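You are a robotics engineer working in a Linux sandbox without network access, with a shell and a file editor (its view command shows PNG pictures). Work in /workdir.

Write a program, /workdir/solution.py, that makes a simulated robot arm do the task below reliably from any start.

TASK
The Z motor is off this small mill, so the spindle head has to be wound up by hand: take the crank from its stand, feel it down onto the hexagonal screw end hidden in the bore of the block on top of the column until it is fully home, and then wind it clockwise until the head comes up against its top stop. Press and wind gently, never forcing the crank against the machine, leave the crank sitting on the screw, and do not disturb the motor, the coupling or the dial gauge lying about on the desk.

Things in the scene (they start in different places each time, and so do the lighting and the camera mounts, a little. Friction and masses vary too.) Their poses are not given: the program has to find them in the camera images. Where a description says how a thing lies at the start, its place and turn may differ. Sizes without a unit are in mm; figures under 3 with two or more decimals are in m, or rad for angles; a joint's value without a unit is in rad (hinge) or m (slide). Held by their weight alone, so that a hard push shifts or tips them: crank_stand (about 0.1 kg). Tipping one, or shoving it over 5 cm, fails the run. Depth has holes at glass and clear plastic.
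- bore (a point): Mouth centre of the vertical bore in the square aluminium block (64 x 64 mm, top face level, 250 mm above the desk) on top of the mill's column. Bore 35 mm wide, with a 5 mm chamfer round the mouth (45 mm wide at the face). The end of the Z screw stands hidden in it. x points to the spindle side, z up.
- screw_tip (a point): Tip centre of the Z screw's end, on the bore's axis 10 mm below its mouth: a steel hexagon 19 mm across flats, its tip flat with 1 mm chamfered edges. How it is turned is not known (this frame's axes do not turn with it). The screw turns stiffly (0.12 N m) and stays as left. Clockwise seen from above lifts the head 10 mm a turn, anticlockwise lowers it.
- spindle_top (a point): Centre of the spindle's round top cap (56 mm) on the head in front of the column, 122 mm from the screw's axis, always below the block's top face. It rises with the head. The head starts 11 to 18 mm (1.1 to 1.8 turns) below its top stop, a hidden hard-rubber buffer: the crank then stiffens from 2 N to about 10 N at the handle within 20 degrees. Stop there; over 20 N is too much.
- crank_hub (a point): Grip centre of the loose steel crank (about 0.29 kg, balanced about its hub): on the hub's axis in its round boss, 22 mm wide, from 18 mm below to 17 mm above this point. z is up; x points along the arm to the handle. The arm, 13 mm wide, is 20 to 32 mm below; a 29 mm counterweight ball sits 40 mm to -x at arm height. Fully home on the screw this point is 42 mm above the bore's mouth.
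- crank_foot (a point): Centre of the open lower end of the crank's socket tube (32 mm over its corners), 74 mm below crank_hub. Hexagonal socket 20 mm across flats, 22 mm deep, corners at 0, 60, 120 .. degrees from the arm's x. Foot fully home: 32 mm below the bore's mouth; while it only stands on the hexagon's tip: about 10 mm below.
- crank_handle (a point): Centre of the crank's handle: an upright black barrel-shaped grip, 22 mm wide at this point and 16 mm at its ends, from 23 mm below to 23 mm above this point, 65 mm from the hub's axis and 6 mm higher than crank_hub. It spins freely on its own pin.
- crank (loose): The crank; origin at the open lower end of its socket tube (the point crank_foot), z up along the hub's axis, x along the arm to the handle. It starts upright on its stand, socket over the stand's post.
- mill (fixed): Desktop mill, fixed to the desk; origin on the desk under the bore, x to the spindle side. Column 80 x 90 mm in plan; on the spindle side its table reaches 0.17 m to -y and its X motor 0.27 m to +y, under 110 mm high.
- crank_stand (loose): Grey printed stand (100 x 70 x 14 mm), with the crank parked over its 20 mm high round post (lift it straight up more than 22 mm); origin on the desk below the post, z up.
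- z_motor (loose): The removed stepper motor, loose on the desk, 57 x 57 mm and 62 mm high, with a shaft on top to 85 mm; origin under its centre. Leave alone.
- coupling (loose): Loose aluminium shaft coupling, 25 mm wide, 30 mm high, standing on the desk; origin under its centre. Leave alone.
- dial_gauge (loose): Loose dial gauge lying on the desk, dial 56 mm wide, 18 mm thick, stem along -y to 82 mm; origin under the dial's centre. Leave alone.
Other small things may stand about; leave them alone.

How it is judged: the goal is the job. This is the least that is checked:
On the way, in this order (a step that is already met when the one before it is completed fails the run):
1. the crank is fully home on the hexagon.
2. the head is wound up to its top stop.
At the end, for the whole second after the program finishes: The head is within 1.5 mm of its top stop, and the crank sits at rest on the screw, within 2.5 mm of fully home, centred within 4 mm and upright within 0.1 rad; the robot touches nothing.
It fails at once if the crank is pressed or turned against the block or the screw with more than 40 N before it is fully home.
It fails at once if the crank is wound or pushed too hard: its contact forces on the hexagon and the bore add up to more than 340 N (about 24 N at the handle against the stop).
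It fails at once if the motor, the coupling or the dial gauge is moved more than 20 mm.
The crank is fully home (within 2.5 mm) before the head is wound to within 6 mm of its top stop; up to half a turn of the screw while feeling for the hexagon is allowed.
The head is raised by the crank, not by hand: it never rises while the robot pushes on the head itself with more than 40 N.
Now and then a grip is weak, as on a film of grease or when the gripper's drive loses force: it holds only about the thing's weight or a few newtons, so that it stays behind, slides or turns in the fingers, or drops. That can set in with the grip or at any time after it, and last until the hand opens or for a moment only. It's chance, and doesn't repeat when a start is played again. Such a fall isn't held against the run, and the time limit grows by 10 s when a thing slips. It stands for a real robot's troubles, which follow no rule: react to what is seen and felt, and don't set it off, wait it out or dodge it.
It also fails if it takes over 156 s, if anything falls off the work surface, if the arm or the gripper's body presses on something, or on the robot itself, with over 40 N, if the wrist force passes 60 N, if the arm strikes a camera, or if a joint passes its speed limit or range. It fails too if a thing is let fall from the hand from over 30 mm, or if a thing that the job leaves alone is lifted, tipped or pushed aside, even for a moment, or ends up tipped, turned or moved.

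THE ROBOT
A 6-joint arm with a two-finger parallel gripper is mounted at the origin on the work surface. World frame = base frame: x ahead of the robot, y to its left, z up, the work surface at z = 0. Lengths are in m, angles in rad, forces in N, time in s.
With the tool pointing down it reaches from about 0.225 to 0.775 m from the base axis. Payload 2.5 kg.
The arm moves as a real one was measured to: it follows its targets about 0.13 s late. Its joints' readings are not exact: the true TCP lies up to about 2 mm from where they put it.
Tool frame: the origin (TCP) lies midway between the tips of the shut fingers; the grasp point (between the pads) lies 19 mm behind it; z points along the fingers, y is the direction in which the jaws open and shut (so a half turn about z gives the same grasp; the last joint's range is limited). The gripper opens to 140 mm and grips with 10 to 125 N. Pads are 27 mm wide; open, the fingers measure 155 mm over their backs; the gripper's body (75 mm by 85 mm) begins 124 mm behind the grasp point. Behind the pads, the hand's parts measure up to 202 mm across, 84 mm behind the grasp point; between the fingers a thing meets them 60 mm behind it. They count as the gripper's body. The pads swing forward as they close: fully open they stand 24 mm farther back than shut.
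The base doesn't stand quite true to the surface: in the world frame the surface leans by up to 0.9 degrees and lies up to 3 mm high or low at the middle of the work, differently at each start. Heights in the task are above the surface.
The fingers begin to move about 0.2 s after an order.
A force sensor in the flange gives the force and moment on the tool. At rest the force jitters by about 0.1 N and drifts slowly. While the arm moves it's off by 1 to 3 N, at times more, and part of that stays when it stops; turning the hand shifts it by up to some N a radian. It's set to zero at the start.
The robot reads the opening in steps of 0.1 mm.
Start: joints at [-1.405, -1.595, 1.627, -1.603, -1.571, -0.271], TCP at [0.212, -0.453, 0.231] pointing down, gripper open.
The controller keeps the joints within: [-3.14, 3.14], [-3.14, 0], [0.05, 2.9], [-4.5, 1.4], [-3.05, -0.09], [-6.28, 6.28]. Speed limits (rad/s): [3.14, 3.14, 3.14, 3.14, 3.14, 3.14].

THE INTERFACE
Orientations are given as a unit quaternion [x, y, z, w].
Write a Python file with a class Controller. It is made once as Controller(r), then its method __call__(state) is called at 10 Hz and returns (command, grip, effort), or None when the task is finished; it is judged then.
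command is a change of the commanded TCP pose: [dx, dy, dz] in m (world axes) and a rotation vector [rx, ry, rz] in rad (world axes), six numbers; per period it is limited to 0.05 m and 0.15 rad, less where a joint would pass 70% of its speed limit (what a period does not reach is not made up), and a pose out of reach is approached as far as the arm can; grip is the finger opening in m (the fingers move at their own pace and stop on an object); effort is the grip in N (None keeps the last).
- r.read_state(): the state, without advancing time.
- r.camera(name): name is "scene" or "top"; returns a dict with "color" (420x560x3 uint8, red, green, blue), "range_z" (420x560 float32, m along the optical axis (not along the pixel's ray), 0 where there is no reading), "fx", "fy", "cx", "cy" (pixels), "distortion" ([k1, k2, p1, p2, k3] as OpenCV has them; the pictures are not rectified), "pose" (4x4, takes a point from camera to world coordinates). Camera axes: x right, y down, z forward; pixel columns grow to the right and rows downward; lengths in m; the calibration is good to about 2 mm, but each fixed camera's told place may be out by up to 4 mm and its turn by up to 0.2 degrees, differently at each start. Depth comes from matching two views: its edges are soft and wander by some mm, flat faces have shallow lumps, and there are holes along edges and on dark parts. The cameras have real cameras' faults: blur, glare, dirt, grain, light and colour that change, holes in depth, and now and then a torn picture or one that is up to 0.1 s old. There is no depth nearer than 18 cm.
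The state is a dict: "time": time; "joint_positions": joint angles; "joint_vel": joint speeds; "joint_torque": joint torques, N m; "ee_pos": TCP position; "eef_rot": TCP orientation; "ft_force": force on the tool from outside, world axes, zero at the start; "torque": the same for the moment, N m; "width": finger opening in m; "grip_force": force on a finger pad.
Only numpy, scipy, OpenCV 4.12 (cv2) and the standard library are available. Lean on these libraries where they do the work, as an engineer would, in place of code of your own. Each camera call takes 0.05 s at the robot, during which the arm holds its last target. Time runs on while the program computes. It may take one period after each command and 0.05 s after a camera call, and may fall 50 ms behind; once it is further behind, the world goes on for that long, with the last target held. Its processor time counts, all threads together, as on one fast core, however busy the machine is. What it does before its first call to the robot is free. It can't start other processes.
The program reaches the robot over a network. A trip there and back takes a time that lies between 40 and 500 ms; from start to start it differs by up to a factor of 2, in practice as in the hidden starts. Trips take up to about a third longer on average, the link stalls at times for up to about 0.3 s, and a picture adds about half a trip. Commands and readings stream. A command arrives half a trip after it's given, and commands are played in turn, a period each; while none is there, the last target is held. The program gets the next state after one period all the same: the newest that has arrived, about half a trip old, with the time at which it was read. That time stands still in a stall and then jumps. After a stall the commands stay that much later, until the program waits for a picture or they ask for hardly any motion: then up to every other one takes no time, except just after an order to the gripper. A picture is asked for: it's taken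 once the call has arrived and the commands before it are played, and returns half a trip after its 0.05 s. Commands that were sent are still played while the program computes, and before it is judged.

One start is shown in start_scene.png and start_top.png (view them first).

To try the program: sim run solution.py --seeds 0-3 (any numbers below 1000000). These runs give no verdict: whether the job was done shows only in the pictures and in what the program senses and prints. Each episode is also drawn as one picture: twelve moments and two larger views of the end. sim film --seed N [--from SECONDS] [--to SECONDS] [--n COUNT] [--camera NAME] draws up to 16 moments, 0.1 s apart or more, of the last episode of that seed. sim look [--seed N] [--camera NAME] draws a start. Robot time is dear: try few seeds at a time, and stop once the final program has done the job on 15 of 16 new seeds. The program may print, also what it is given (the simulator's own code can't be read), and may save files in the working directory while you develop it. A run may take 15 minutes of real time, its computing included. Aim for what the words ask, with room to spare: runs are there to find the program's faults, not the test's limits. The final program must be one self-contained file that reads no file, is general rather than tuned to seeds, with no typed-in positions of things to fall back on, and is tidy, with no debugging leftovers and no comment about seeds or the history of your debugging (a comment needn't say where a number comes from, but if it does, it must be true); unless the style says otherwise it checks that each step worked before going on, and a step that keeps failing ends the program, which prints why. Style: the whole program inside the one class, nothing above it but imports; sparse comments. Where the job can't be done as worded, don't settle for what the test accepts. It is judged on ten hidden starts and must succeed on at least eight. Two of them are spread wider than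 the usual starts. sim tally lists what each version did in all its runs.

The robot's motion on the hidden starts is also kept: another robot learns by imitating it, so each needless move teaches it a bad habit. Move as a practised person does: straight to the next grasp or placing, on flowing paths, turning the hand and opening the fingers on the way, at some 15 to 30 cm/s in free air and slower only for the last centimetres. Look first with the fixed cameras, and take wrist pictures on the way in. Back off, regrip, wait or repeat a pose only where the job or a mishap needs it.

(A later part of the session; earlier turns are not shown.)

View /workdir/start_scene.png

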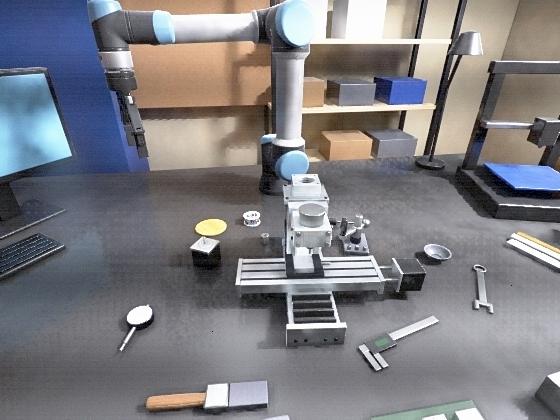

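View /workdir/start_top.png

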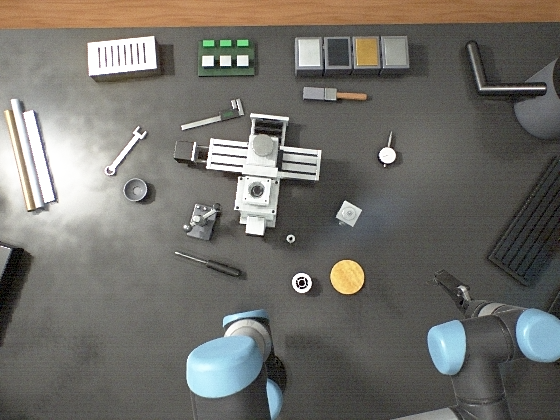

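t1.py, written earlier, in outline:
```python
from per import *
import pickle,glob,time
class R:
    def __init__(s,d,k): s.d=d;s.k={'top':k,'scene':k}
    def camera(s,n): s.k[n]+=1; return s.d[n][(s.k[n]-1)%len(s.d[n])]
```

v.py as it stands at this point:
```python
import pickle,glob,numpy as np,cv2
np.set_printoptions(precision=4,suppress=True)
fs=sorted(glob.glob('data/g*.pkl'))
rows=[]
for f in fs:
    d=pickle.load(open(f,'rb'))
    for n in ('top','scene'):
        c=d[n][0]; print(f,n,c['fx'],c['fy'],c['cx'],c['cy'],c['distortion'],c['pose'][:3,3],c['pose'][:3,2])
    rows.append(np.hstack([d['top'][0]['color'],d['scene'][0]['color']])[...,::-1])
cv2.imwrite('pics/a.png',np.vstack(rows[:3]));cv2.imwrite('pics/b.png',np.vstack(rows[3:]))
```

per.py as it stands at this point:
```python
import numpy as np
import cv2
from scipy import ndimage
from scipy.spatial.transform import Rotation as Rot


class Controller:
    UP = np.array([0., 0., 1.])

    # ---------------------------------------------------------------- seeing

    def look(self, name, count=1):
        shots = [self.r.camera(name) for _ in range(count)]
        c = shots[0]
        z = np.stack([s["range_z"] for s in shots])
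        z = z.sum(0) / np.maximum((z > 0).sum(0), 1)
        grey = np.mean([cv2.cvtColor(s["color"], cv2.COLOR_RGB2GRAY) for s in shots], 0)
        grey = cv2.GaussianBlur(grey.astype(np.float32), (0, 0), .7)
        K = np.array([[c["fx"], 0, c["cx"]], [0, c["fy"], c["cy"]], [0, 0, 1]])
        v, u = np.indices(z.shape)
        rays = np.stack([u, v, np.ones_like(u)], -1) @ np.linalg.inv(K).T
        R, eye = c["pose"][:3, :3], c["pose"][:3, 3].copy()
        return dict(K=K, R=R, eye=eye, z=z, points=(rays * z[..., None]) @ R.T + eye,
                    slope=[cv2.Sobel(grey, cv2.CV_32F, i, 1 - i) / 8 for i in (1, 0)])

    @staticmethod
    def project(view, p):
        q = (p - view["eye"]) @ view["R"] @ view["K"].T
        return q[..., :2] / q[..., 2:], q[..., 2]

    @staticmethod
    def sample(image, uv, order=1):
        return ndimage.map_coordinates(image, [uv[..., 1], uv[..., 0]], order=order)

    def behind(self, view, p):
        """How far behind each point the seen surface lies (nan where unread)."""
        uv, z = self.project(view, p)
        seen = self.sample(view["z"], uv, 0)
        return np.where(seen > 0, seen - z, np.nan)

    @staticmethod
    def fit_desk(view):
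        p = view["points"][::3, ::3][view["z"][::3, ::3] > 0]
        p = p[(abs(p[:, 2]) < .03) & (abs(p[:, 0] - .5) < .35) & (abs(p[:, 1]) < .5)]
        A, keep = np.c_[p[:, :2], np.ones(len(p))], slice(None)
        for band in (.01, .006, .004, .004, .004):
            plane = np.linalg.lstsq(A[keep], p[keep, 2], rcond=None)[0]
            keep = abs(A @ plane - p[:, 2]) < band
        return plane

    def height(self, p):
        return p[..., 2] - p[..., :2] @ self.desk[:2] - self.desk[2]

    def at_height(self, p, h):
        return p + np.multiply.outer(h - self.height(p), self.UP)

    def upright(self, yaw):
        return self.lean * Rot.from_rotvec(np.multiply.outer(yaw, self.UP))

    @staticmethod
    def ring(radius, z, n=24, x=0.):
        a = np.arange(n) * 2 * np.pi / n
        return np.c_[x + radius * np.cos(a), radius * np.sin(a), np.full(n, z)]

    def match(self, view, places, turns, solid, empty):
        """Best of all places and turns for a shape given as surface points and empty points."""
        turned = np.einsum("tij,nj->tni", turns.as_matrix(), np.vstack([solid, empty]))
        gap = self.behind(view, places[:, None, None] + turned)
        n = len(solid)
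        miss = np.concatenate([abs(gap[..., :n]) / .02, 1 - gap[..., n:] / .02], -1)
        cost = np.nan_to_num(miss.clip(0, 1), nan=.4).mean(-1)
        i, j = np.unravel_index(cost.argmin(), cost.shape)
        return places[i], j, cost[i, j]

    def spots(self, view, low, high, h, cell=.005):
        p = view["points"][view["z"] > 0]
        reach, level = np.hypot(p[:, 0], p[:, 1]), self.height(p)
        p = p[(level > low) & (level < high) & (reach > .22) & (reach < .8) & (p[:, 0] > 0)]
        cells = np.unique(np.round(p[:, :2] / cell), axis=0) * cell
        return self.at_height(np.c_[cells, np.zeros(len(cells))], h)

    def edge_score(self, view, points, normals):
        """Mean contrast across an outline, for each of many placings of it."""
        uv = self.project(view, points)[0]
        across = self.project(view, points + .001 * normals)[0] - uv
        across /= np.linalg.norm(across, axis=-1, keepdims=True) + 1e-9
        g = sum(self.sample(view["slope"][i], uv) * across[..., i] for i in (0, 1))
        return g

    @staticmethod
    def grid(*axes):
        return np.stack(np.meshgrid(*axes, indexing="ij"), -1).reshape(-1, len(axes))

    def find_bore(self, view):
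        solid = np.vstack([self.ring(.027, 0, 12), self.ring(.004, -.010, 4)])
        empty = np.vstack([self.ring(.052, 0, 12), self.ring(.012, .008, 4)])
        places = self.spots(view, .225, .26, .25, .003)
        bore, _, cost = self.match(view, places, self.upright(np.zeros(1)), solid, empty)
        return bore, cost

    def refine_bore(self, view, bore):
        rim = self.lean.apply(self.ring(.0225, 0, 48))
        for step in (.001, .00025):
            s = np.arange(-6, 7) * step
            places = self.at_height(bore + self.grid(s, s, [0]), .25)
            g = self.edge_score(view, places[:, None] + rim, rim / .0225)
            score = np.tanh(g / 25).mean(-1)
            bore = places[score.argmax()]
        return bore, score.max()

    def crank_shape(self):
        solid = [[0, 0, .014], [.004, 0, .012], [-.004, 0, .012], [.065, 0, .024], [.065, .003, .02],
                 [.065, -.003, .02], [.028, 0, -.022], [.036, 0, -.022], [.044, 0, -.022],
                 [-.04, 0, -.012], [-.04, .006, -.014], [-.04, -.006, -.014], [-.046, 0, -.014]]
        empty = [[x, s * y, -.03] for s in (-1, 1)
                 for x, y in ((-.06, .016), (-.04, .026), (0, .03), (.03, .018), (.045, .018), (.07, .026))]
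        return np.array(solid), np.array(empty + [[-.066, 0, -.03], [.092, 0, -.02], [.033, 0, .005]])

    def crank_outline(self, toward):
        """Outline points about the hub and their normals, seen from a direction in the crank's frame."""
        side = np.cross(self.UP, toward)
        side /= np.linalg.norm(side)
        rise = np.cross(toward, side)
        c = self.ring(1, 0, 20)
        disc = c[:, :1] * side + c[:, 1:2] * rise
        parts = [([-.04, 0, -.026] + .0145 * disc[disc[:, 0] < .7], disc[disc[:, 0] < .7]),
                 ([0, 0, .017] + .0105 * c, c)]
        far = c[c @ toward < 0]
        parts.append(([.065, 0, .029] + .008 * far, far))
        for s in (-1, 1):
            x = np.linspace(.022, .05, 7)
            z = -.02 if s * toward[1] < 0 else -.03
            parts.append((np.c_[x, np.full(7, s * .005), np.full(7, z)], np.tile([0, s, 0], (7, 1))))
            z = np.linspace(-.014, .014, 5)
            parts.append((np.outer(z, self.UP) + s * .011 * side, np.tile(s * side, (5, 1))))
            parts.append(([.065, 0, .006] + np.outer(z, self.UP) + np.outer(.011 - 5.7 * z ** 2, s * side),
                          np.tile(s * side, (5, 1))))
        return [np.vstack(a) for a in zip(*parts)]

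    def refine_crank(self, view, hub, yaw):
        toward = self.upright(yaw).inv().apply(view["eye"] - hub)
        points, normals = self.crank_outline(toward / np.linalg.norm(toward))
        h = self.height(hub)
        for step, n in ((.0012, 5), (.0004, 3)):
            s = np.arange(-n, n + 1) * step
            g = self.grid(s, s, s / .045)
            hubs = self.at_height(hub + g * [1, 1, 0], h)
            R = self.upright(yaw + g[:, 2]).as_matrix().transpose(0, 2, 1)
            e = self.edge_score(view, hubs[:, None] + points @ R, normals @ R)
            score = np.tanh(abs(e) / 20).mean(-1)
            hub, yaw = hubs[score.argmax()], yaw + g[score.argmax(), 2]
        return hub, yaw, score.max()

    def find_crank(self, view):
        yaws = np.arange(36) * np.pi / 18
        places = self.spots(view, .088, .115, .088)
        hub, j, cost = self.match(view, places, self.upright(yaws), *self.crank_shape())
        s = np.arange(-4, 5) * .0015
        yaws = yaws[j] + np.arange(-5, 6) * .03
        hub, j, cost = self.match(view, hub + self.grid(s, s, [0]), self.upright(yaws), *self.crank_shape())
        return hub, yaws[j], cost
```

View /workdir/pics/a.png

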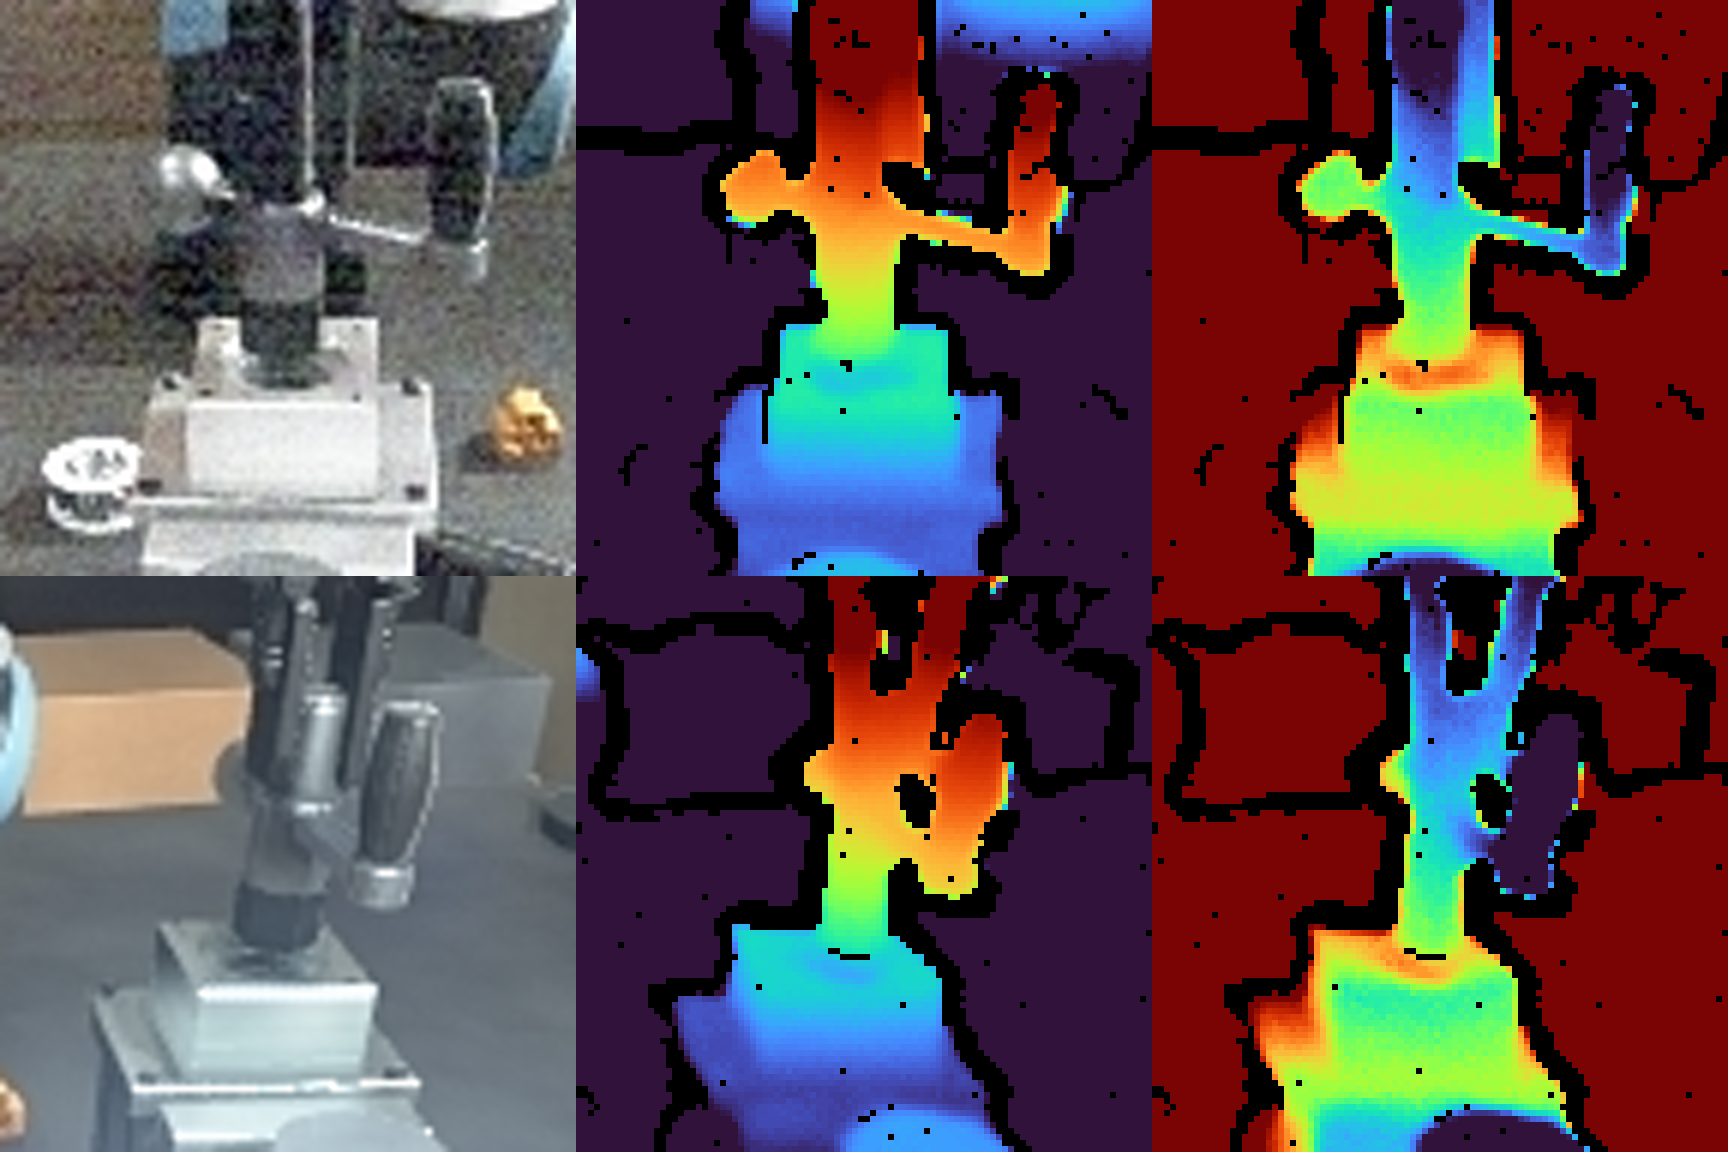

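```bash
cd /workdir; sed -i 's/^from scipy import ndimage/from scipy import ndimage, optimize/' per.py; cat >> per.py <<'E'

    def smooth_points(self, view, centre, radius):
        z = view["z"]
        flat = (cv2.morphologyEx(z.astype(np.float32), cv2.MORPH_GRADIENT, np.ones((3, 3))) < .025) & (z > 0)
        p = view["points"][flat]
        return p[np.linalg.norm(p - centre, axis=1) < radius]

    def mill_yaw(self, view, bore):
        yaws = np.arange(180) * np.pi / 90
        cap = self.upright(yaws).as_matrix() @ self.ring(.024, -.09, 12, .122).T
        gap = self.behind(view, bore + cap.transpose(0, 2, 1))
        return yaws[np.nan_to_num(gap).clip(-.03, .03).sum(1).argmin()]

    def square(self, n=9):
        t = np.linspace(-.028, .028, n)
        quarter = Rot.from_rotvec(np.outer(np.arange(4) * np.pi / 2, self.UP)).as_matrix().transpose(0, 2, 1)
        return (np.c_[np.full(n, .032), t, 0 * t] @ quarter).reshape(-1, 3), np.repeat(quarter[:, 0], n, 0)

    def block_from_side(self, view, bore):
        """The bore's mouth as this camera sees it: the block's faces in depth, then its edges sideways."""
        p = self.smooth_points(view, bore, .065)
        p = p[(p[:, 2] > bore[2] - .018)]
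        def gaps(x):
            q = self.upright(x[3]).inv().apply(p - bore - x[:3])
            d = np.c_[abs(q[:, :2]) - .032, q[:, 2]]
            d = np.linalg.norm(d.clip(0), axis=1) + d.max(1).clip(None, 0)
            return d * (np.hypot(q[:, 0], q[:, 1]) > .025) / .001
        fits = [optimize.least_squares(gaps, [0, 0, 0, a], loss="soft_l1", x_scale=[.001] * 3 + [.03], max_nfev=25)
                for a in (-.5, 0, .5)]
        x = min(fits, key=lambda f: f.cost).x
        bore, turn = bore + x[:3], self.upright(x[3])
        ray = view["eye"] - bore
        side = np.cross(self.UP, ray) / np.hypot(*ray[:2])
        points, normals = (turn.apply(a) for a in self.square())
        corners = turn.apply(self.grid([-.032, .032], [-.032, .032], [0]))
        for s in (-1, 1):
            c = corners[(s * corners @ side).argmax()]
            points = np.vstack([points, c - np.outer(np.linspace(.003, .022, 6), self.UP)])
            normals = np.vstack([normals, np.tile(side, (6, 1))])
        places = bore + np.outer(np.arange(-20, 21) * .0003, side)
        keep = abs(normals @ side) > .5
        g = self.edge_score(view, places[:, None] + points[keep], normals[keep])
        return places[np.tanh(abs(g) / 25).mean(1).argmax()], x[3], bore

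    @staticmethod
    def crank_distance(q):
        def rod(x, radius, low, high):
            d = np.c_[np.hypot(q[:, 0] - x, q[:, 1]) - radius, np.maximum(low - q[:, 2], q[:, 2] - high)]
            return np.linalg.norm(d.clip(0), axis=1) + d.max(1).clip(None, 0)
        arm = np.linalg.norm(q - [0, 0, -.026] - np.outer(q[:, 0].clip(-.04, .065), [1, 0, 0]), axis=1) - .006
        ball = np.linalg.norm(q - [-.04, 0, -.026], axis=1) - .0145
        return np.min([rod(0, .015, -.074, -.018), rod(0, .011, -.018, .017), rod(.065, .01, -.032, .029),
                       arm, ball], 0)

    def fit_crank(self, p, hub, turn, slack):
        """Fit the crank to points, from a guess that may be out by slack (place, then turn in its own axes)."""
        def pose(x):
            return hub + x[:3], turn * Rot.from_rotvec(x[3:])
        def gaps(x):
            at, to = pose(x)
            return np.r_[self.crank_distance((p - at) @ to.as_matrix()) / .002, 3 * x / slack]
        fit = optimize.least_squares(gaps, np.zeros(6), loss="soft_l1", x_scale=slack, max_nfev=25)
        return *pose(fit.x), np.mean(abs(fit.fun[:-6]) < 2)
E
cat > t2.py <<'E'
from t1 import *
T=[];BB={}
for i,f in enumerate(sorted(glob.glob('data/g*.pkl'))):
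    d=pickle.load(open(f,'rb'))
    for k in range(3):
        c=Controller();c.r=R(d,k)
        v=c.look('top');s=c.look('scene');c.desk=dk=c.fit_desk(v);c.lean=Rot.from_rotvec([c.desk[1],-c.desk[0],0])
        b,sb=c.refine_bore(v,c.find_bore(v)[0]);t=time.process_time()
        c.desk=c.fit_desk(s);b1=c.find_bore(s)[0];b2,yw,b3=c.block_from_side(s,b1);c.desk=dk
        print(i,'%.2fs'%(time.process_time()-t),b*1e3,(b2-b)*1e3,(b3-b2)*1e3,np.degrees([yw,c.mill_yaw(v,b)]))
    BB[i]=b,b2
    T.append(draw(c,s,d['scene'][2]['color'],b2+c.upright(yw).apply(c.square()[0]),b2))
cv2.imwrite('pics/a.png',np.hstack(T))
for i,f in ((0,'logs/h_2906.pkl'),(3,'logs/h_2907.pkl')):
    s,t,st=pickle.load(open(f,'rb'));c.r=R({'scene':[s]},0);v=c.look('scene')
    H=Rot.from_quat(st['eef_rot']);b,b2=BB[i];v['eye']+=b-b2;v['points']+=b-b2
    hub=st['ee_pos']+H.apply([0,0,-.012]);turn=H*Rot.from_rotvec([np.pi,0,0])
    if turn.apply([1,0,0])[0]<0: turn=turn*Rot.from_rotvec([0,0,np.pi])
    p=c.smooth_points(v,hub,.11);q=turn.inv().apply(p-hub)
    p=p[(c.crank_distance(q)<.015)&(p[:,2]>b[2]+.005)&~((abs(q[:,0])<.025)&(q[:,2]>-.018))]
    h,to,fr=c.fit_crank(p,hub,turn,np.array([.01,.01,.01,.01,.05,.1]))
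    print(len(p),(h-hub)*1e3,np.degrees((turn.inv()*to).as_rotvec()),fr,'foot-bore',(h+to.apply([0,0,-.074])-b)*1e3)
E
OMP_NUM_THREADS=1 python3 t2.py
```

View /workdir/pics/a.png

```text
0 0.18s [579.  -66.2 250.3] [-3.3 -3.3  5.5] [-0.1 -0.9  0. ] [-10.6 344. ]
0 0.14s [579.  -66.2 250.3] [-3.  -3.2  5.8] [0.5 3.3 0. ] [-10.4 342. ]
0 0.13s [579.  -66.2 250.1] [-3.  -2.7  6. ] [-0.1 -0.9  0. ] [-11.8 344. ]
1 0.12s [562.2  65.5 251. ] [-5.7  0.6 -2. ] [-0.1 -0.3  0. ] [-10.3   0. ]
1 0.12s [562.2  65.8 250.9] [-5.8  0.5 -2.3] [-0.1 -0.3  0. ] [-9.8  0. ]
1 0.14s [562.5  65.8 250.9] [-6.5  0.3 -1.1] [0.2 0.6 0. ] [ -9.4 344. ]
2 0.13s [579.5  25.2 249.5] [-2.   2.  -2.7] [0.1 0.3 0. ] [1.4 0. ]
2 0.17s [579.2  25.2 249.8] [-1.2  2.6 -3.2] [-0.3 -0.9  0. ] [2.7 2. ]
2 0.11s [579.5  25.2 249.4] [-1.9  1.8 -2.2] [0.1 0.3 0. ] [1.1 0. ]
3 0.18s [565.5 127.  245.2] [ 15.3 -15.7   1.3] [0. 0. 0.] [-51.6   0. ]
3 0.19s [565.5 127.  245.2] [ 21.3 -10.7   1.4] [-1.1 -2.1  0. ] [-12.   0.]
3 0.13s [565.5 127.  245.3] [ 4.6 -8.2  2.2] [-1.1 -2.1  0. ] [-7.3  0. ]
4 0.17s [565.  -58.8 248.8] [-1.3  0.4  3.7] [0.7 4.8 0. ] [ -8.1 346. ]
4 0.13s [565.2 -58.5 248.6] [-1.8  0.5  3.7] [-0.3 -2.1  0. ] [ -9. 346.]
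4 0.13s [565.  -58.8 248.9] [-1.6  0.6  3.8] [-0.3 -2.1  0. ] [ -9.5 346. ]
5 0.13s [598.   55.2 253.6] [ 2.4 -0.9 -2.6] [-0.1 -0.3  0. ] [-11.9 344. ]
5 0.13s [598.   55.2 253.5] [ 2.3 -0.7 -2.5] [-0.1 -0.3  0. ] [-11.4 346. ]
5 0.16s [598.   55.2 253.4] [ 2.4 -0.7 -2.7] [0.1 0.3 0. ] [-10.6 348. ]
431 [-2.1 -2.8 -0.3] [0.2 0.9 4. ] 1.0 foot-bore [-3.2 -3.5  7.5]
367 [-1.8  3.2 -0.7] [ 0.1 -0.3  1.8] 0.989100817438692 foot-bore [-1.5  3.2  6.8]
```

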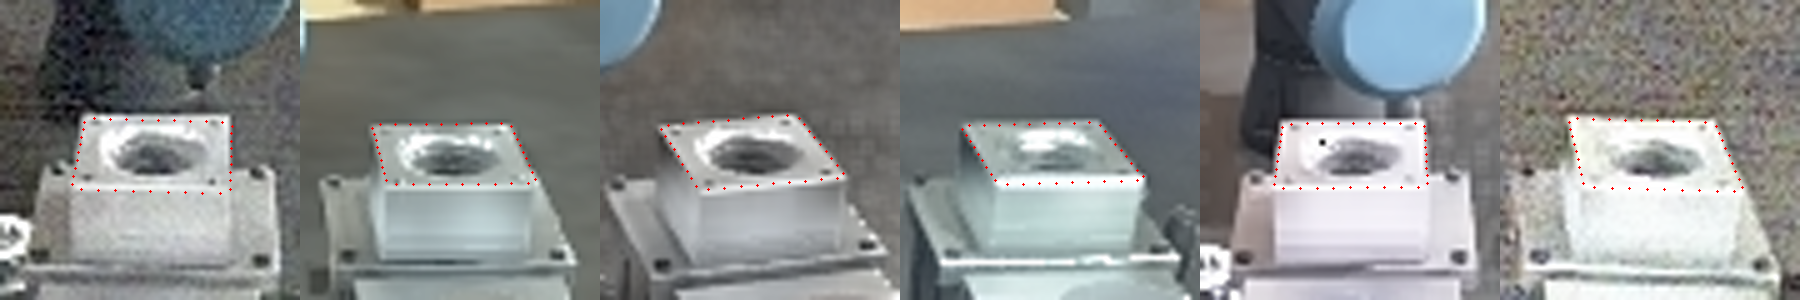

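```bash
cd /workdir; cat > t3.py <<'E'
from t1 import *
T=[]
for i,f in enumerate(sorted(glob.glob('data/g*.pkl'))):
    d=pickle.load(open(f,'rb'))
    c=Controller();c.r=R(d,0)
    v=c.look('top');s=c.look('scene');c.desk=dk=c.fit_desk(v);c.lean=Rot.from_rotvec([c.desk[1],-c.desk[0],0])
    b,sb=c.refine_bore(v,c.find_bore(v)[0])
    yaws=np.arange(180)*np.pi/90
    p,j,cost=c.match(v,b-np.outer(np.arange(0,.1,.002),c.UP),c.upright(yaws),c.ring(.02,0,12,.122),c.ring(.037,0,12,.122))
    b2,yw,b3=c.block_from_side(s,b)
    cap=p+c.upright(yaws[j]).apply([.122,0,0])
    o=[]
    for vv,bb in ((v,b),(s,b2)):
        P=vv['points'][vv['z']>0]-bb+b;P=P[(np.linalg.norm((P-cap)[:,:2],axis=1)<.018)&(P[:,2]>.12)];o.append(np.median(c.height(P))*1e3)
    print((p-b)*1e3,np.degrees(yaws[j]),np.degrees(yw),cost,(b2-b)*1e3,o)
    if i==0:
        P=v['points'][v['z']>0];q=c.upright(yaws[j]).inv().apply(P-b)
        for x in range(-90,180,10): 
            m=(abs(q[:,0]*1e3-x)<5)&(abs(q[:,1])<.02); print(x,np.round(np.median(q[m,2])*1e3),end='; ')
E
python3 t3.py
```

```text
[  0.   0. -20.] 348.0 -10.633954303459063 0.07590214518443476 [-3.4 -3.2  5.5] [np.float64(231.2103615390183), np.float64(235.23065861783238)]
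-90 -124.0; -80 -126.0; -70 -128.0; -60 -127.0; -50 -63.0; -40 -35.0; -30 -14.0; -20 -1.0; -10 -12.0; 0 -13.0; 10 -15.0; 20 -5.0; 30 -3.0; 40 -21.0; 50 -36.0; 60 -39.0; 70 -42.0; 80 -46.0; 90 -47.0; 100 -28.0; 110 -19.0; 120 -19.0; 130 -19.0; 140 -20.0; 150 -32.0; 160 -55.0; 170 -62.0; [  0.   0. -14.] 349.99999999999994 -10.425244310955145 0.055227433289890805 [-6.   0.3 -2. ] [np.float64(237.1875540132189), np.float64(234.670308106859)]
[  0.   0. -18.] 0.0 1.48353845557077 0.1086610565743324 [-2.   1.9 -2.7] [np.float64(233.7016717525556), np.float64(235.19217714550655)]
[  0.   0. -16.] 349.99999999999994 81.02929973967794 0.10227516073871101 [ 4.7 -8.4  2.6] [np.float64(235.71114439522455), np.float64(237.00299788366868)]
[  0.   0. -16.] 349.99999999999994 -8.289818372100275 0.0808151944659288 [-1.3  0.5  3.7] [np.float64(236.1802818701217), np.float64(237.44242132477268)]
[  0.   0. -18.] 348.0 -12.011137941431867 0.14158266921802004 [ 2.4 -0.9 -2.6] [np.float64(235.6272410584825), np.float64(235.82596212206428)]
```

```bash
cd /workdir; cat > solution.py <<'E'
import cv2
import numpy as np
from scipy import ndimage, optimize
from scipy.spatial.transform import Rotation as Rot


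class Controller:
    """Carries the crank by its hub, feels it onto the hexagon, then winds it by its handle."""

    UP = np.array([0., 0., 1.])
    FLIP = Rot.from_rotvec([np.pi, 0, 0])
    BLOCK = .25        # height of the bore's mouth
    FOOT = .074        # hub above foot
    THROW = .065       # hub to handle
    BITE = .011        # fingertips below the centre of what they hold
    OPEN = .052
    LEVER = .28        # force sensor to the middle of the pads
    SERVO = 15e3       # N/m by which the arm gives way

    def __init__(self, r):
        self.r = r
        self.pos = self.rot = None
        self.grip, self.effort = .14, 60.
        self.recent = []
        self.job = self.run()

    def __call__(self, state):
        self.state = state
        self.tcp, self.width = np.array(state["ee_pos"]), state["width"]
        self.tool = Rot.from_quat(state["eef_rot"])
        self.recent = self.recent[-3:] + [np.r_[state["ft_force"], state["torque"]]]
        if self.pos is None:
            self.pos, self.rot = self.tcp, self.tool
        try:
            pos, rot = next(self.job)
        except StopIteration:
            return None
        command = np.r_[pos - self.pos, (rot * self.rot.inv()).as_rotvec()]
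        self.pos, self.rot = np.array(pos), rot
        return command, self.grip, self.effort

    # ---- the job

    def run(self):
        try:
            hub, turn = self.survey()
            yield from self.pick(hub, turn)
            yield from self.carry()
            hub, yaw = yield from self.seat()
            yield from self.take_handle(hub, yaw)
            yield from self.wind(hub, yaw)
            yield from self.leave()
        except RuntimeError as why:
            print("stopped:", why)

    def survey(self):
        top, side = self.look("top", 2), self.look("scene")
        self.desk = self.fit_desk(top)
        self.lean = Rot.from_rotvec([self.desk[1], -self.desk[0], 0])
        self.up = self.lean.apply(self.UP)
        bore = self.find_bore(top)
        cap, yaw = self.find_cap(top, bore)
        hub, crank_yaw = self.find_crank(top)
        apart = self.block_from_side(side, bore, yaw) - bore
        # Both cameras are a little out; they are made to agree on the bore, between their two readings.
        shift = .45 * apart
        self.shift = {"top": shift, "scene": shift - apart}
        self.desk[2] += shift[2]
        self.bore, self.cap = bore + shift, cap + shift
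        self.wound = 0.
        print('survey', self.bore, apart, hub + shift, crank_yaw, cap - bore)  #DBG
        return hub + shift, self.upright(crank_yaw)

    def pick(self, hub, turn):
        rot = self.nearest_hand(turn)
        grasp = hub - self.BITE * self.up
        self.grip = self.OPEN
        self.tag = 'go'  #DBG
        yield from self.glide(self.route(grasp), rot, blend=.14)
        self.tag = 'close'  #DBG
        yield from self.close(60.)
        self.held = rot.inv().apply(hub - grasp), rot.inv() * turn

    def carry(self):
        self.tag = 'carry'  #DBG
        turn = self.rot * self.held[1]
        hover = self.hand_for(self.bore + .026 * self.up, self.yaw_of(turn))[0]
        top = self.pos + self.up * (self.height(hover) + .03 - self.height(self.pos))
        for pose in self.glide([top, hover], speed=.25, blend=.11, last=.008):
            self.check_grip()
            yield pose
        yield self.pos, self.rot
        view = self.look("scene")
        yield self.pos, self.rot
        self.check_grip()
        self.sight_in_hand(view)

    def sight_in_hand(self, view):
        hub, turn = self.pos + self.rot.apply(self.held[0]), self.rot * self.held[1]
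        p = self.smooth_points(view, hub, .13)
        q = self.rot.inv().apply(p - self.pos)
        fingers = (abs(q[:, 0]) < .026) & (q[:, 2] < .007)
        p = p[~fingers & (self.height(p) > self.BLOCK + .005)]
        seen, turned, share = self.fit_crank(p, hub, turn, np.array([.01, .01, .02, .01, .04, .1]))
        print('hover', len(p), (seen - hub) * 1e3, np.degrees((turn.inv() * turned).as_rotvec()), share)  #DBG
        offset = self.rot.inv().apply(seen - self.pos)
        # The jaws centre the hub, so what is seen across them is the camera's error.
        self.axis = self.bore - self.rot.apply([0, offset[1], 0])
        offset[1] = 0
        self.held = offset, self.rot.inv() * turned

    def seat(self):
        self.tag = 'lower'  #DBG
        axis, yaw = self.axis.copy(), self.yaw_of(self.rot * self.held[1])
        pos, rot = self.hand_for(axis + .006 * self.up, yaw)
        self.tare()
        yield from self.glide([pos], rot, speed=.05)
        self.tag = 'seat'  #DBG
        depth, press, trail, turned, rate = -.006, 9., [], 0., 0.
        for _ in range(400):
            self.check_grip()
            force = self.felt(self.LEVER + self.FOOT)
            foot = self.tcp + self.tool.apply(self.held[0] - self.FOOT * self.held[1].apply(self.UP))
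            sunk = (axis - foot) @ self.up
            trail = trail[-3:] + [(sunk, force[2])]
            resting = len(trail) == 4 and min(f for _, f in trail) > .6 * press and sunk - trail[0][0] < .0005
            if resting and sunk > .027:
                break
            searching = .006 < sunk < .017 and force[2] > (.5 if rate else .6) * press and (rate > 0 or resting)
            rate = min(rate + .012, .035) if searching else 0.
            yaw -= rate
            turned += rate
            axis[:2] += self.yielding(force[:2], .3) * (1e-4 if sunk < .006 else 4e-5)
            # The target never leads the felt place by more than a gentle press, however late the readings are.
            free = .003 if .014 < sunk < .028 else .002
            lead = free if force[2] < 2.5 else force[2] / self.SERVO + (press - force[2]) / 9e3
            depth = min(depth + .001, sunk + lead)
            self.note = 'sunk %.1f depth %.1f turned %.0f f %s ax %s' % (sunk * 1e3, depth * 1e3, np.degrees(turned), force.round(1), ((axis - self.axis)[:2] * 1e3).round(1))  #DBG
            if turned > 2.5:
                raise RuntimeError("the hexagon was not found")
            yield self.hand_for(axis - depth * self.up, yaw)
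        else:
            raise RuntimeError("the crank does not go home")
        self.wound += min(turned, .5)
        print('seated', sunk, np.degrees(turned), (axis - self.axis) * 1e3, (axis - self.bore) * 1e3, self.state['time'])  #DBG
        return foot + self.FOOT * self.up, yaw

    def take_handle(self, hub, yaw):
        self.tag = 'shift'  #DBG
        self.grip = self.OPEN
        yield from self.hold(3)
        yield from self.glide([self.handle_at(hub, yaw)], speed=.15)
        yield from self.close(40.)

    def handle_at(self, hub, yaw):
        return hub + self.upright(yaw).apply([self.THROW, 0, .006 - self.BITE])

    def wind(self, hub, yaw):
        self.tag = 'wind'  #DBG
        centre, rate, before = hub.copy(), 0., self.wound
        start, stiff = yaw, 0
        for _ in range(600):
            self.check_grip()
            arm = self.tcp - self.handle_at(centre, yaw) + self.upright(yaw).apply([self.THROW, 0, 0])
            lag = self.wrap(np.arctan2(arm[1], arm[0]) - yaw)
            out = arm[:2] / np.linalg.norm(arm[:2])
            force = self.felt(self.LEVER)[:2]
            drag = force @ [-out[1], out[0]]
            self.wound = before + start - yaw - lag
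            centre[:2] += out * self.yielding(force @ out, .5) * 4e-5
            stiff = stiff + 1 if drag > 7.5 else 0
            if stiff >= 3:
                break
            # Brisk while the stop cannot yet be reached; from there on, never far ahead of what has been felt.
            brisk = 2 * np.pi * 1.08 - (before + start - yaw)
            lead = np.radians(np.interp(drag, [3, 9], [20, 2]))
            wish = max(np.sqrt(.02 * max(brisk, 0)), np.clip(.5 * (lead - lag), 0, .06))
            rate = min(rate + .025, .2, wish) if drag < 4.5 or brisk < 0 else np.clip(.5 * (lead - lag), 0, .03)
            yaw -= rate
            self.note = 'wound %.0f lag %.0f rate %.3f drag %.1f rad %.1f c %s' % (np.degrees(self.wound), np.degrees(lag), rate, drag, force @ out, ((centre - hub)[:2] * 1e3).round(1))  #DBG
            yield self.handle_at(centre, yaw), self.rot
        print('stop', self.wound / 2 / np.pi, drag, self.state['time'])  #DBG

    def leave(self):
        self.tag = 'leave'  #DBG
        self.grip = .07
        yield from self.hold(4)
        yield from self.glide([self.pos + .08 * self.up], speed=.2, last=.03)
        yield from self.hold(1)
        view = self.look('scene')
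        print('cap', self.cap_height(view) - self.BLOCK)

    # ---- moving and feeling

    @staticmethod
    def wrap(angle):
        return (angle + np.pi) % (2 * np.pi) - np.pi

    @staticmethod
    def yaw_of(turn):
        x = turn.apply([1, 0, 0])
        return np.arctan2(x[1], x[0])

    @staticmethod
    def yielding(force, dead):
        size = np.linalg.norm(force)
        return force * np.clip(size - dead, 0, 6) / max(size, 1e-9)

    def nearest_hand(self, turn):
        options = [turn * Rot.from_rotvec(a * self.UP) * self.FLIP for a in (0, np.pi)]
        return min(options, key=lambda o: (o * self.rot.inv()).magnitude())

    def hand_for(self, foot, yaw):
        rot = self.upright(yaw) * self.held[1].inv()
        return foot + self.FOOT * self.up - rot.apply(self.held[0]), rot

    def route(self, goal):
        """Corners of a way for the empty hand that clears the mill and comes down on the goal."""
        line = np.linspace(self.pos, goal, 50)
        near = np.min([np.linalg.norm((line - p)[:, :2], axis=1) for p in (self.bore, self.cap)], 0) < .15
        if not near.any():
            return [self.at_height(goal, max(.2, self.height(goal) + .06)), goal]
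        clear = max(self.BLOCK + .06, self.height(goal) + .06)
        return [self.at_height(line[max(near.argmax() - 4, 0)], clear), self.at_height(goal, clear), goal]

    def glide(self, corners, rot=None, speed=.28, blend=.05, last=.02):
        """Poses along a path with rounded corners, the hand turning on the way."""
        corners = [self.pos] + list(corners)
        path, u = [corners[0]], np.linspace(0, 1, 20)[:, None]
        for a, b, c in zip(corners, corners[1:], corners[2:]):
            p, q = (b + (e - b) * min(.6 if e is corners[-1] else .5, blend / (np.linalg.norm(e - b) + 1e-9))
                    for e in (a, c))
            path += list((1 - u) ** 2 * p + 2 * u * (1 - u) * b + u ** 2 * q)
        path = np.array(path + [corners[-1]])
        along = np.r_[0, np.cumsum(np.linalg.norm(np.diff(path, axis=0), axis=1))]
        length, start = along[-1], self.rot
        turn = np.zeros(3) if rot is None else (rot * start.inv()).as_rotvec()
        speed = min(speed, .6 * length / (np.linalg.norm(turn) + 1e-9))
        done = v = 0
        while done < length:
            v = min(v + .05, speed, np.sqrt(last ** 2 + .6 * max(length - done - .003, 0)) * .9)
            done = min(done + .1 * v, length)
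            f = min(done / length / .8, 1)
            yield (np.array([np.interp(done, along, x) for x in path.T]),
                   Rot.from_rotvec(turn * f * f * (3 - 2 * f)) * start)

    def hold(self, periods):
        for _ in range(periods):
            yield self.pos, self.rot

    def close(self, effort):
        self.grip, self.effort = 0., effort
        for _ in range(25):
            if self.width > self.OPEN - .003:
                self.tare()
            yield self.pos, self.rot
            if self.state["grip_force"] > .7 * effort and self.width < .03:
                break
        self.check_grip()

    def check_grip(self):
        if not .012 < self.width < .03:
            raise RuntimeError("the crank is not in the fingers")

    def tare(self):
        self.zero = np.mean(self.recent[-2:], 0)

    def felt(self, lever):
        """Force on a point this far below the sensor; sideways it is read from the steadier moments."""
        w = self.recent[-1] - self.zero
        return np.array([-w[4] / lever, w[3] / lever, w[2]])

    # ---- seeing

    def look(self, name, count=1):
        shots = [self.r.camera(name) for _ in range(count)]
        self.shots.append((name, shots, self.pos, self.rot.as_quat()))  #DBG
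        c = shots[0]
        z = np.stack([s["range_z"] for s in shots])
        z = (z.sum(0) / np.maximum((z > 0).sum(0), 1)).astype(np.float32)
        grey = np.mean([cv2.cvtColor(s["color"], cv2.COLOR_RGB2GRAY) for s in shots], 0)
        grey = cv2.GaussianBlur(grey.astype(np.float32), (0, 0), .7)
        K = np.array([[c["fx"], 0, c["cx"]], [0, c["fy"], c["cy"]], [0, 0, 1]])
        v, u = np.indices(z.shape)
        rays = np.stack([u, v, np.ones_like(u)], -1) @ np.linalg.inv(K).T
        R, eye = c["pose"][:3, :3], c["pose"][:3, 3] + self.shift.get(name, 0)
        return dict(K=K, R=R, eye=eye, z=z, points=(rays * z[..., None]) @ R.T + eye,
                    slope=[cv2.Sobel(grey, cv2.CV_32F, i, 1 - i) / 8 for i in (1, 0)])

    @staticmethod
    def project(view, p):
        q = (p - view["eye"]) @ (view["R"] @ view["K"].T)
        return q[..., :2] / q[..., 2:], q[..., 2]

    @staticmethod
    def sample(image, uv, order=1):
        return ndimage.map_coordinates(image, [uv[..., 1], uv[..., 0]], order=order)

    @staticmethod
    def grid(*axes):
        return np.stack(np.meshgrid(*axes, indexing="ij"), -1).reshape(-1, len(axes))

    @staticmethod
    def ring(radius, z, n, x=0.):
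        a = np.arange(n) * 2 * np.pi / n
        return np.c_[x + radius * np.cos(a), radius * np.sin(a), np.full(n, z)]

    @staticmethod
    def smooth_points(view, centre, radius):
        step = cv2.morphologyEx(view["z"], cv2.MORPH_GRADIENT, np.ones((3, 3), np.uint8))
        p = view["points"][(step < .025) & (view["z"] > 0)]
        return p[np.linalg.norm(p - centre, axis=1) < radius]

    @staticmethod
    def fit_desk(view):
        p = view["points"][::3, ::3][view["z"][::3, ::3] > 0]
        p = p[(abs(p[:, 2]) < .03) & (abs(p[:, 0] - .5) < .35) & (abs(p[:, 1]) < .5)]
        A, keep = np.c_[p[:, :2], np.ones(len(p))], slice(None)
        for band in (.01, .006, .004, .004, .004):
            plane = np.linalg.lstsq(A[keep], p[keep, 2], rcond=None)[0]
            keep = abs(A @ plane - p[:, 2]) < band
        return plane

    def height(self, p):
        return p[..., 2] - p[..., :2] @ self.desk[:2] - self.desk[2]

    def at_height(self, p, h):
        return p + np.multiply.outer(h - self.height(p), self.UP)

    def upright(self, yaw):
        return self.lean * Rot.from_rotvec(np.multiply.outer(yaw, self.UP))

    def spots(self, view, low, high, h, cell):
        """Places at height h within reach, wherever something between low and high is seen."""
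        p = view["points"][view["z"] > 0]
        reach, level = np.hypot(p[:, 0], p[:, 1]), self.height(p)
        p = p[(level > low) & (level < high) & (reach > .22) & (reach < .8) & (p[:, 0] > 0)]
        cells = np.unique(np.round(p[:, :2] / cell), axis=0) * cell
        return self.at_height(np.c_[cells, np.zeros(len(cells))], h)

    def match(self, view, places, yaws, solid, empty):
        """The place and yaw at which the depth picture best shows these surface points and empty points."""
        shape = np.vstack([solid, empty]) @ self.upright(yaws).as_matrix().transpose(0, 2, 1)
        uv, z = self.project(view, places[:, None, None] + shape)
        seen = self.sample(view["z"], uv, 0)
        gap, n = (seen - z) / .02, len(solid)
        miss = np.concatenate([abs(gap[..., :n]), 1 - gap[..., n:]], -1).clip(0, 1)
        cost = np.where(seen > 0, miss, .4).mean(-1)
        i, j = np.unravel_index(cost.argmin(), cost.shape)
        return places[i], yaws[j], cost[i, j]

    def contrast(self, view, points, normals):
        uv = self.project(view, points)[0]
        across = self.project(view, points + .001 * normals)[0] - uv
        across /= np.linalg.norm(across, axis=-1, keepdims=True) + 1e-9
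        return np.tanh(sum(self.sample(view["slope"][i], uv) * across[..., i] for i in (0, 1)) / 22)

    def find_bore(self, view):
        solid = np.vstack([self.ring(.027, 0, 12), self.ring(.004, -.01, 4)])
        empty = np.vstack([self.ring(.052, 0, 12), self.ring(.012, .008, 4)])
        bore, _, cost = self.match(view, self.spots(view, .225, .26, self.BLOCK, .003), np.zeros(1), solid, empty)
        rim = self.lean.apply(self.ring(.0225, 0, 48))
        for step, n in ((.001, 8), (.00025, 4)):
            s = np.arange(-n, n + 1) * step
            places = self.at_height(bore + self.grid(s, s, [0]), self.BLOCK)
            bore = places[self.contrast(view, places[:, None] + rim, rim / .0225).mean(1).argmax()]
        return bore

    def find_cap(self, view, bore):
        places = bore - np.outer(np.arange(0, .04, .002), self.up)
        at, yaw, _ = self.match(view, places, np.radians(np.arange(0, 360, 2)),
                                self.ring(.02, 0, 12, .122), self.ring(.037, 0, 12, .122))
        return at + self.upright(yaw).apply([.122, 0, 0]), yaw

    def cap_height(self, view):
        p = self.smooth_points(view, self.cap, .04)
        return np.median(self.height(p[np.linalg.norm((p - self.cap)[:, :2], axis=1) < .018]))

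    def block_from_side(self, view, bore, yaw):
        """The bore's mouth as the side camera has it: from the block's faces, then from its edges."""
        turn, bore = self.upright(yaw), bore.copy()
        for _ in range(2):
            p = turn.inv().apply(self.smooth_points(view, bore, .062) - bore)
            p = p[p[:, 2] > -.02]

            def gaps(x):
                q = p - x
                d = np.c_[abs(q[:, :2]) - .032, q[:, 2]]
                return self.box_distance(d) * (np.hypot(q[:, 0], q[:, 1]) > .025) / .001
            bore += turn.apply(optimize.least_squares(gaps, np.zeros(3), loss="soft_l1", x_scale=.001, max_nfev=25).x)
        ray = view["eye"] - bore
        side = np.cross(self.UP, ray) / np.hypot(*ray[:2])
        points = turn.apply(self.grid(np.linspace(-.028, .028, 9), [-.032, .032], [0]))
        corners = turn.apply(self.grid([-.032, .032], [-.032, .032], [0]))
        for s in (-1, 1):
            corner = corners[(s * corners @ side).argmax()]
            points = np.vstack([points, corner - np.outer(np.linspace(.003, .022, 6), self.up)])
        places = bore + np.outer(np.arange(-20, 21) * .0003, side)
        return places[abs(self.contrast(view, places[:, None] + points, side)).mean(1).argmax()]

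    def find_crank(self, view):
        solid = np.array([[0, 0, 14], [4, 0, 12], [-4, 0, 12], [65, 0, 24], [65, 3, 20], [65, -3, 20],
                          [28, 0, -22], [36, 0, -22], [44, 0, -22],
                          [-40, 0, -12], [-40, 6, -14], [-40, -6, -14], [-46, 0, -14]]) / 1e3
        beside = ((-60, 16), (-40, 26), (0, 30), (30, 18), (45, 18), (70, 26))
        empty = np.array([[x, s * y, -30] for s in (-1, 1) for x, y in beside]
                         + [[-66, 0, -30], [92, 0, -20], [33, 0, 5]]) / 1e3
        places = self.spots(view, .088, .115, .088, .005)
        hub, yaw, _ = self.match(view, places, np.radians(np.arange(0, 360, 10)), solid, empty)
        s = np.arange(-4, 5)
        hub, yaw, cost = self.match(view, hub + self.grid(s, s, [0]) * .0015, yaw + s * .035, solid, empty)
        points, normals = self.crank_outline(self.upright(yaw).inv().apply(view["eye"] - hub))
        for step, n in ((.0012, 5), (.0004, 3)):
            s = np.arange(-n, n + 1) * step
            g = self.grid(s, s, s / .045)
            hubs, yaws = hub + g * [1, 1, 0], yaw + g[:, 2]
            R = self.upright(yaws).as_matrix().transpose(0, 2, 1)
            best = abs(self.contrast(view, hubs[:, None] + points @ R, normals @ R)).mean(1).argmax()
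            hub, yaw = hubs[best], yaws[best]
        return hub, yaw

    def crank_outline(self, toward):
        """Outline points about the hub and their normals, seen from a direction in the crank's own axes."""
        toward = toward / np.linalg.norm(toward)
        side = np.cross(self.UP, toward) / np.hypot(*toward[:2])
        circle = self.ring(1, 0, 20)
        disc = circle[:, :1] * side + circle[:, 1:2] * np.cross(toward, side)
        disc, far = disc[disc[:, 0] < .7], circle[circle @ toward < 0]
        parts = [([-.04, 0, -.026] + .0145 * disc, disc), ([0, 0, .017] + .0105 * circle, circle),
                 ([self.THROW, 0, .029] + .008 * far, far)]
        z = np.linspace(-.014, .014, 5)[:, None]
        for s in (-1, 1):
            across = np.tile(s * side, (5, 1))
            parts += [(self.grid(np.linspace(.022, .05, 7), [s * .005], [-.022 if s * toward[1] < 0 else -.028]),
                       np.tile([0, s, 0], (7, 1))),
                      (z * self.UP + .011 * across, across),
                      ([self.THROW, 0, .006] + z * self.UP + (.011 - 5.7 * z ** 2) * across, across)]
        return [np.vstack(a) for a in zip(*parts)]

    @staticmethod
    def box_distance(d):
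        return np.linalg.norm(d.clip(0), axis=-1) + d.max(-1).clip(None, 0)

    def crank_distance(self, q):
        def rod(x, radius, low, high):
            return self.box_distance(np.stack([np.hypot(q[..., 0] - x, q[..., 1]) - radius,
                                               np.maximum(low - q[..., 2], q[..., 2] - high)], -1))
        level = q - [0, 0, -.026]
        arm = np.linalg.norm(level - q[..., :1].clip(-.04, self.THROW) * [1, 0, 0], axis=-1) - .006
        ball = np.linalg.norm(level - [-.04, 0, 0], axis=-1) - .0145
        return np.min([rod(0, .015, -self.FOOT, -.018), rod(0, .011, -.018, .017),
                       rod(self.THROW, .01, -.032, .029), arm, ball], 0)

    def fit_crank(self, p, hub, turn, slack):
        """Fit the crank to points from a guess that may be out by slack (place, then turn about its own axes)."""
        def pose(x):
            return hub + x[:3], turn * Rot.from_rotvec(x[3:])

        def gaps(x):
            at, to = pose(x)
            return np.r_[self.crank_distance((p - at) @ to.as_matrix()) / .002, 3 * x / slack]
        fit = optimize.least_squares(gaps, np.zeros(6), loss="soft_l1", x_scale=slack, max_nfev=25)
        return *pose(fit.x), np.mean(abs(fit.fun[:-6]) < 2)
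E
sed -i 's/^        self.recent = \[\]$/        self.recent, self.shift = [], {}/' solution.py
mv solution.py dev.py
cat > build.sh <<'E'
#!/bin/bash
grep -v '#DBG' dev.py > solution.py
cp dev.py dbg.py
cat >> dbg.py <<'X'

Base = Controller
class Controller(Base):
    def __init__(self, r):
        self.log, self.shots, self.tag, self.note = [], [], '', ''
        super().__init__(r)
    def __call__(self, state):
        import pickle, os, time
        self.note = ''
        try:
            out = super().__call__(state)
        except Exception:
            import traceback; print(traceback.format_exc()); out = None
        self.log.append(dict(state, cmd=self.pos.copy(), tag=self.tag, note=self.note))
        if len(self.log) == 1:
            self.name = '/workdir/logs/%%s_%d_%d.pkl' % (time.time(), os.getpid()); print('log', os.getpid())
        if out is None or len(self.log) % 50 == 0:
            pickle.dump(self.log, open(self.name % 'l', 'wb'))
        if out is None:
            pickle.dump(self.shots, open(self.name % 's', 'wb'))
        return out
X
E
chmod +x build.sh; ./build.sh; sim run dbg.py --seeds 0-1
```

```text
seed 0: ran (42.2 s, 0.05 s of it while the program computed)
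  peaks (forces smoothed over 0.04 s; joint_speed as a share of its limit): {'wrist_N': 23.83, 'joint_speed': 0.48}
  printed:
    survey [ 0.57765114 -0.06777305  0.25269408] [-0.00299746 -0.00338456  0.0056841 ] [0.47285114 0.25357695 0.09394341] 0.8109979593304981 [ 0.12015164 -0.02099751 -0.01818485]
    log 4759
    hover 427 [-2.21260901 -0.88093236  1.08542073] [0.12738954 1.08845208 3.27337856] 0.9976580796252927
    seated 0.030103037934941474 26.12687545796555 [-2.02920537  0.41845223  0.        ] [-1.30068843 -0.27365116 -0.00697034] 24.0583
    stop 1.5471558541590669 22.162224553309304 38.75
    cap -0.0012734155451127604
seed 1: ran (47.01 s, 0.1 s of it while the program computed)
  peaks (forces smoothed over 0.04 s; joint_speed as a share of its limit): {'wrist_N': 21.86, 'joint_speed': 0.34}
  printed:
    survey [0.56734196 0.12335662 0.24653667] [ 0.00464879 -0.0080964   0.00309728] [0.32199196 0.31295662 0.08864646] -0.026111111111111113 [ 0.11990216 -0.02113445 -0.0177991 ]
    log 4760
    hover 435 [-1.32090337  0.5979456  -2.73725402] [-0.26122382  0.58743026  1.97953939] 0.9908045977011494
    seated 0.033429809142389716 0.0 [-1.3026009 -0.3369484  0.       ] [-1.31712923 -0.89282087 -0.00145532] 32.6917
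    stop 1.241286657616407 16.92763351701263 43.175
    cap -0.0020366159806628203
seed 0 drawn, picture: /workdir/pics/film_10_0.png
seed 1 drawn, picture: /workdir/pics/film_10_1.png
2 run
```

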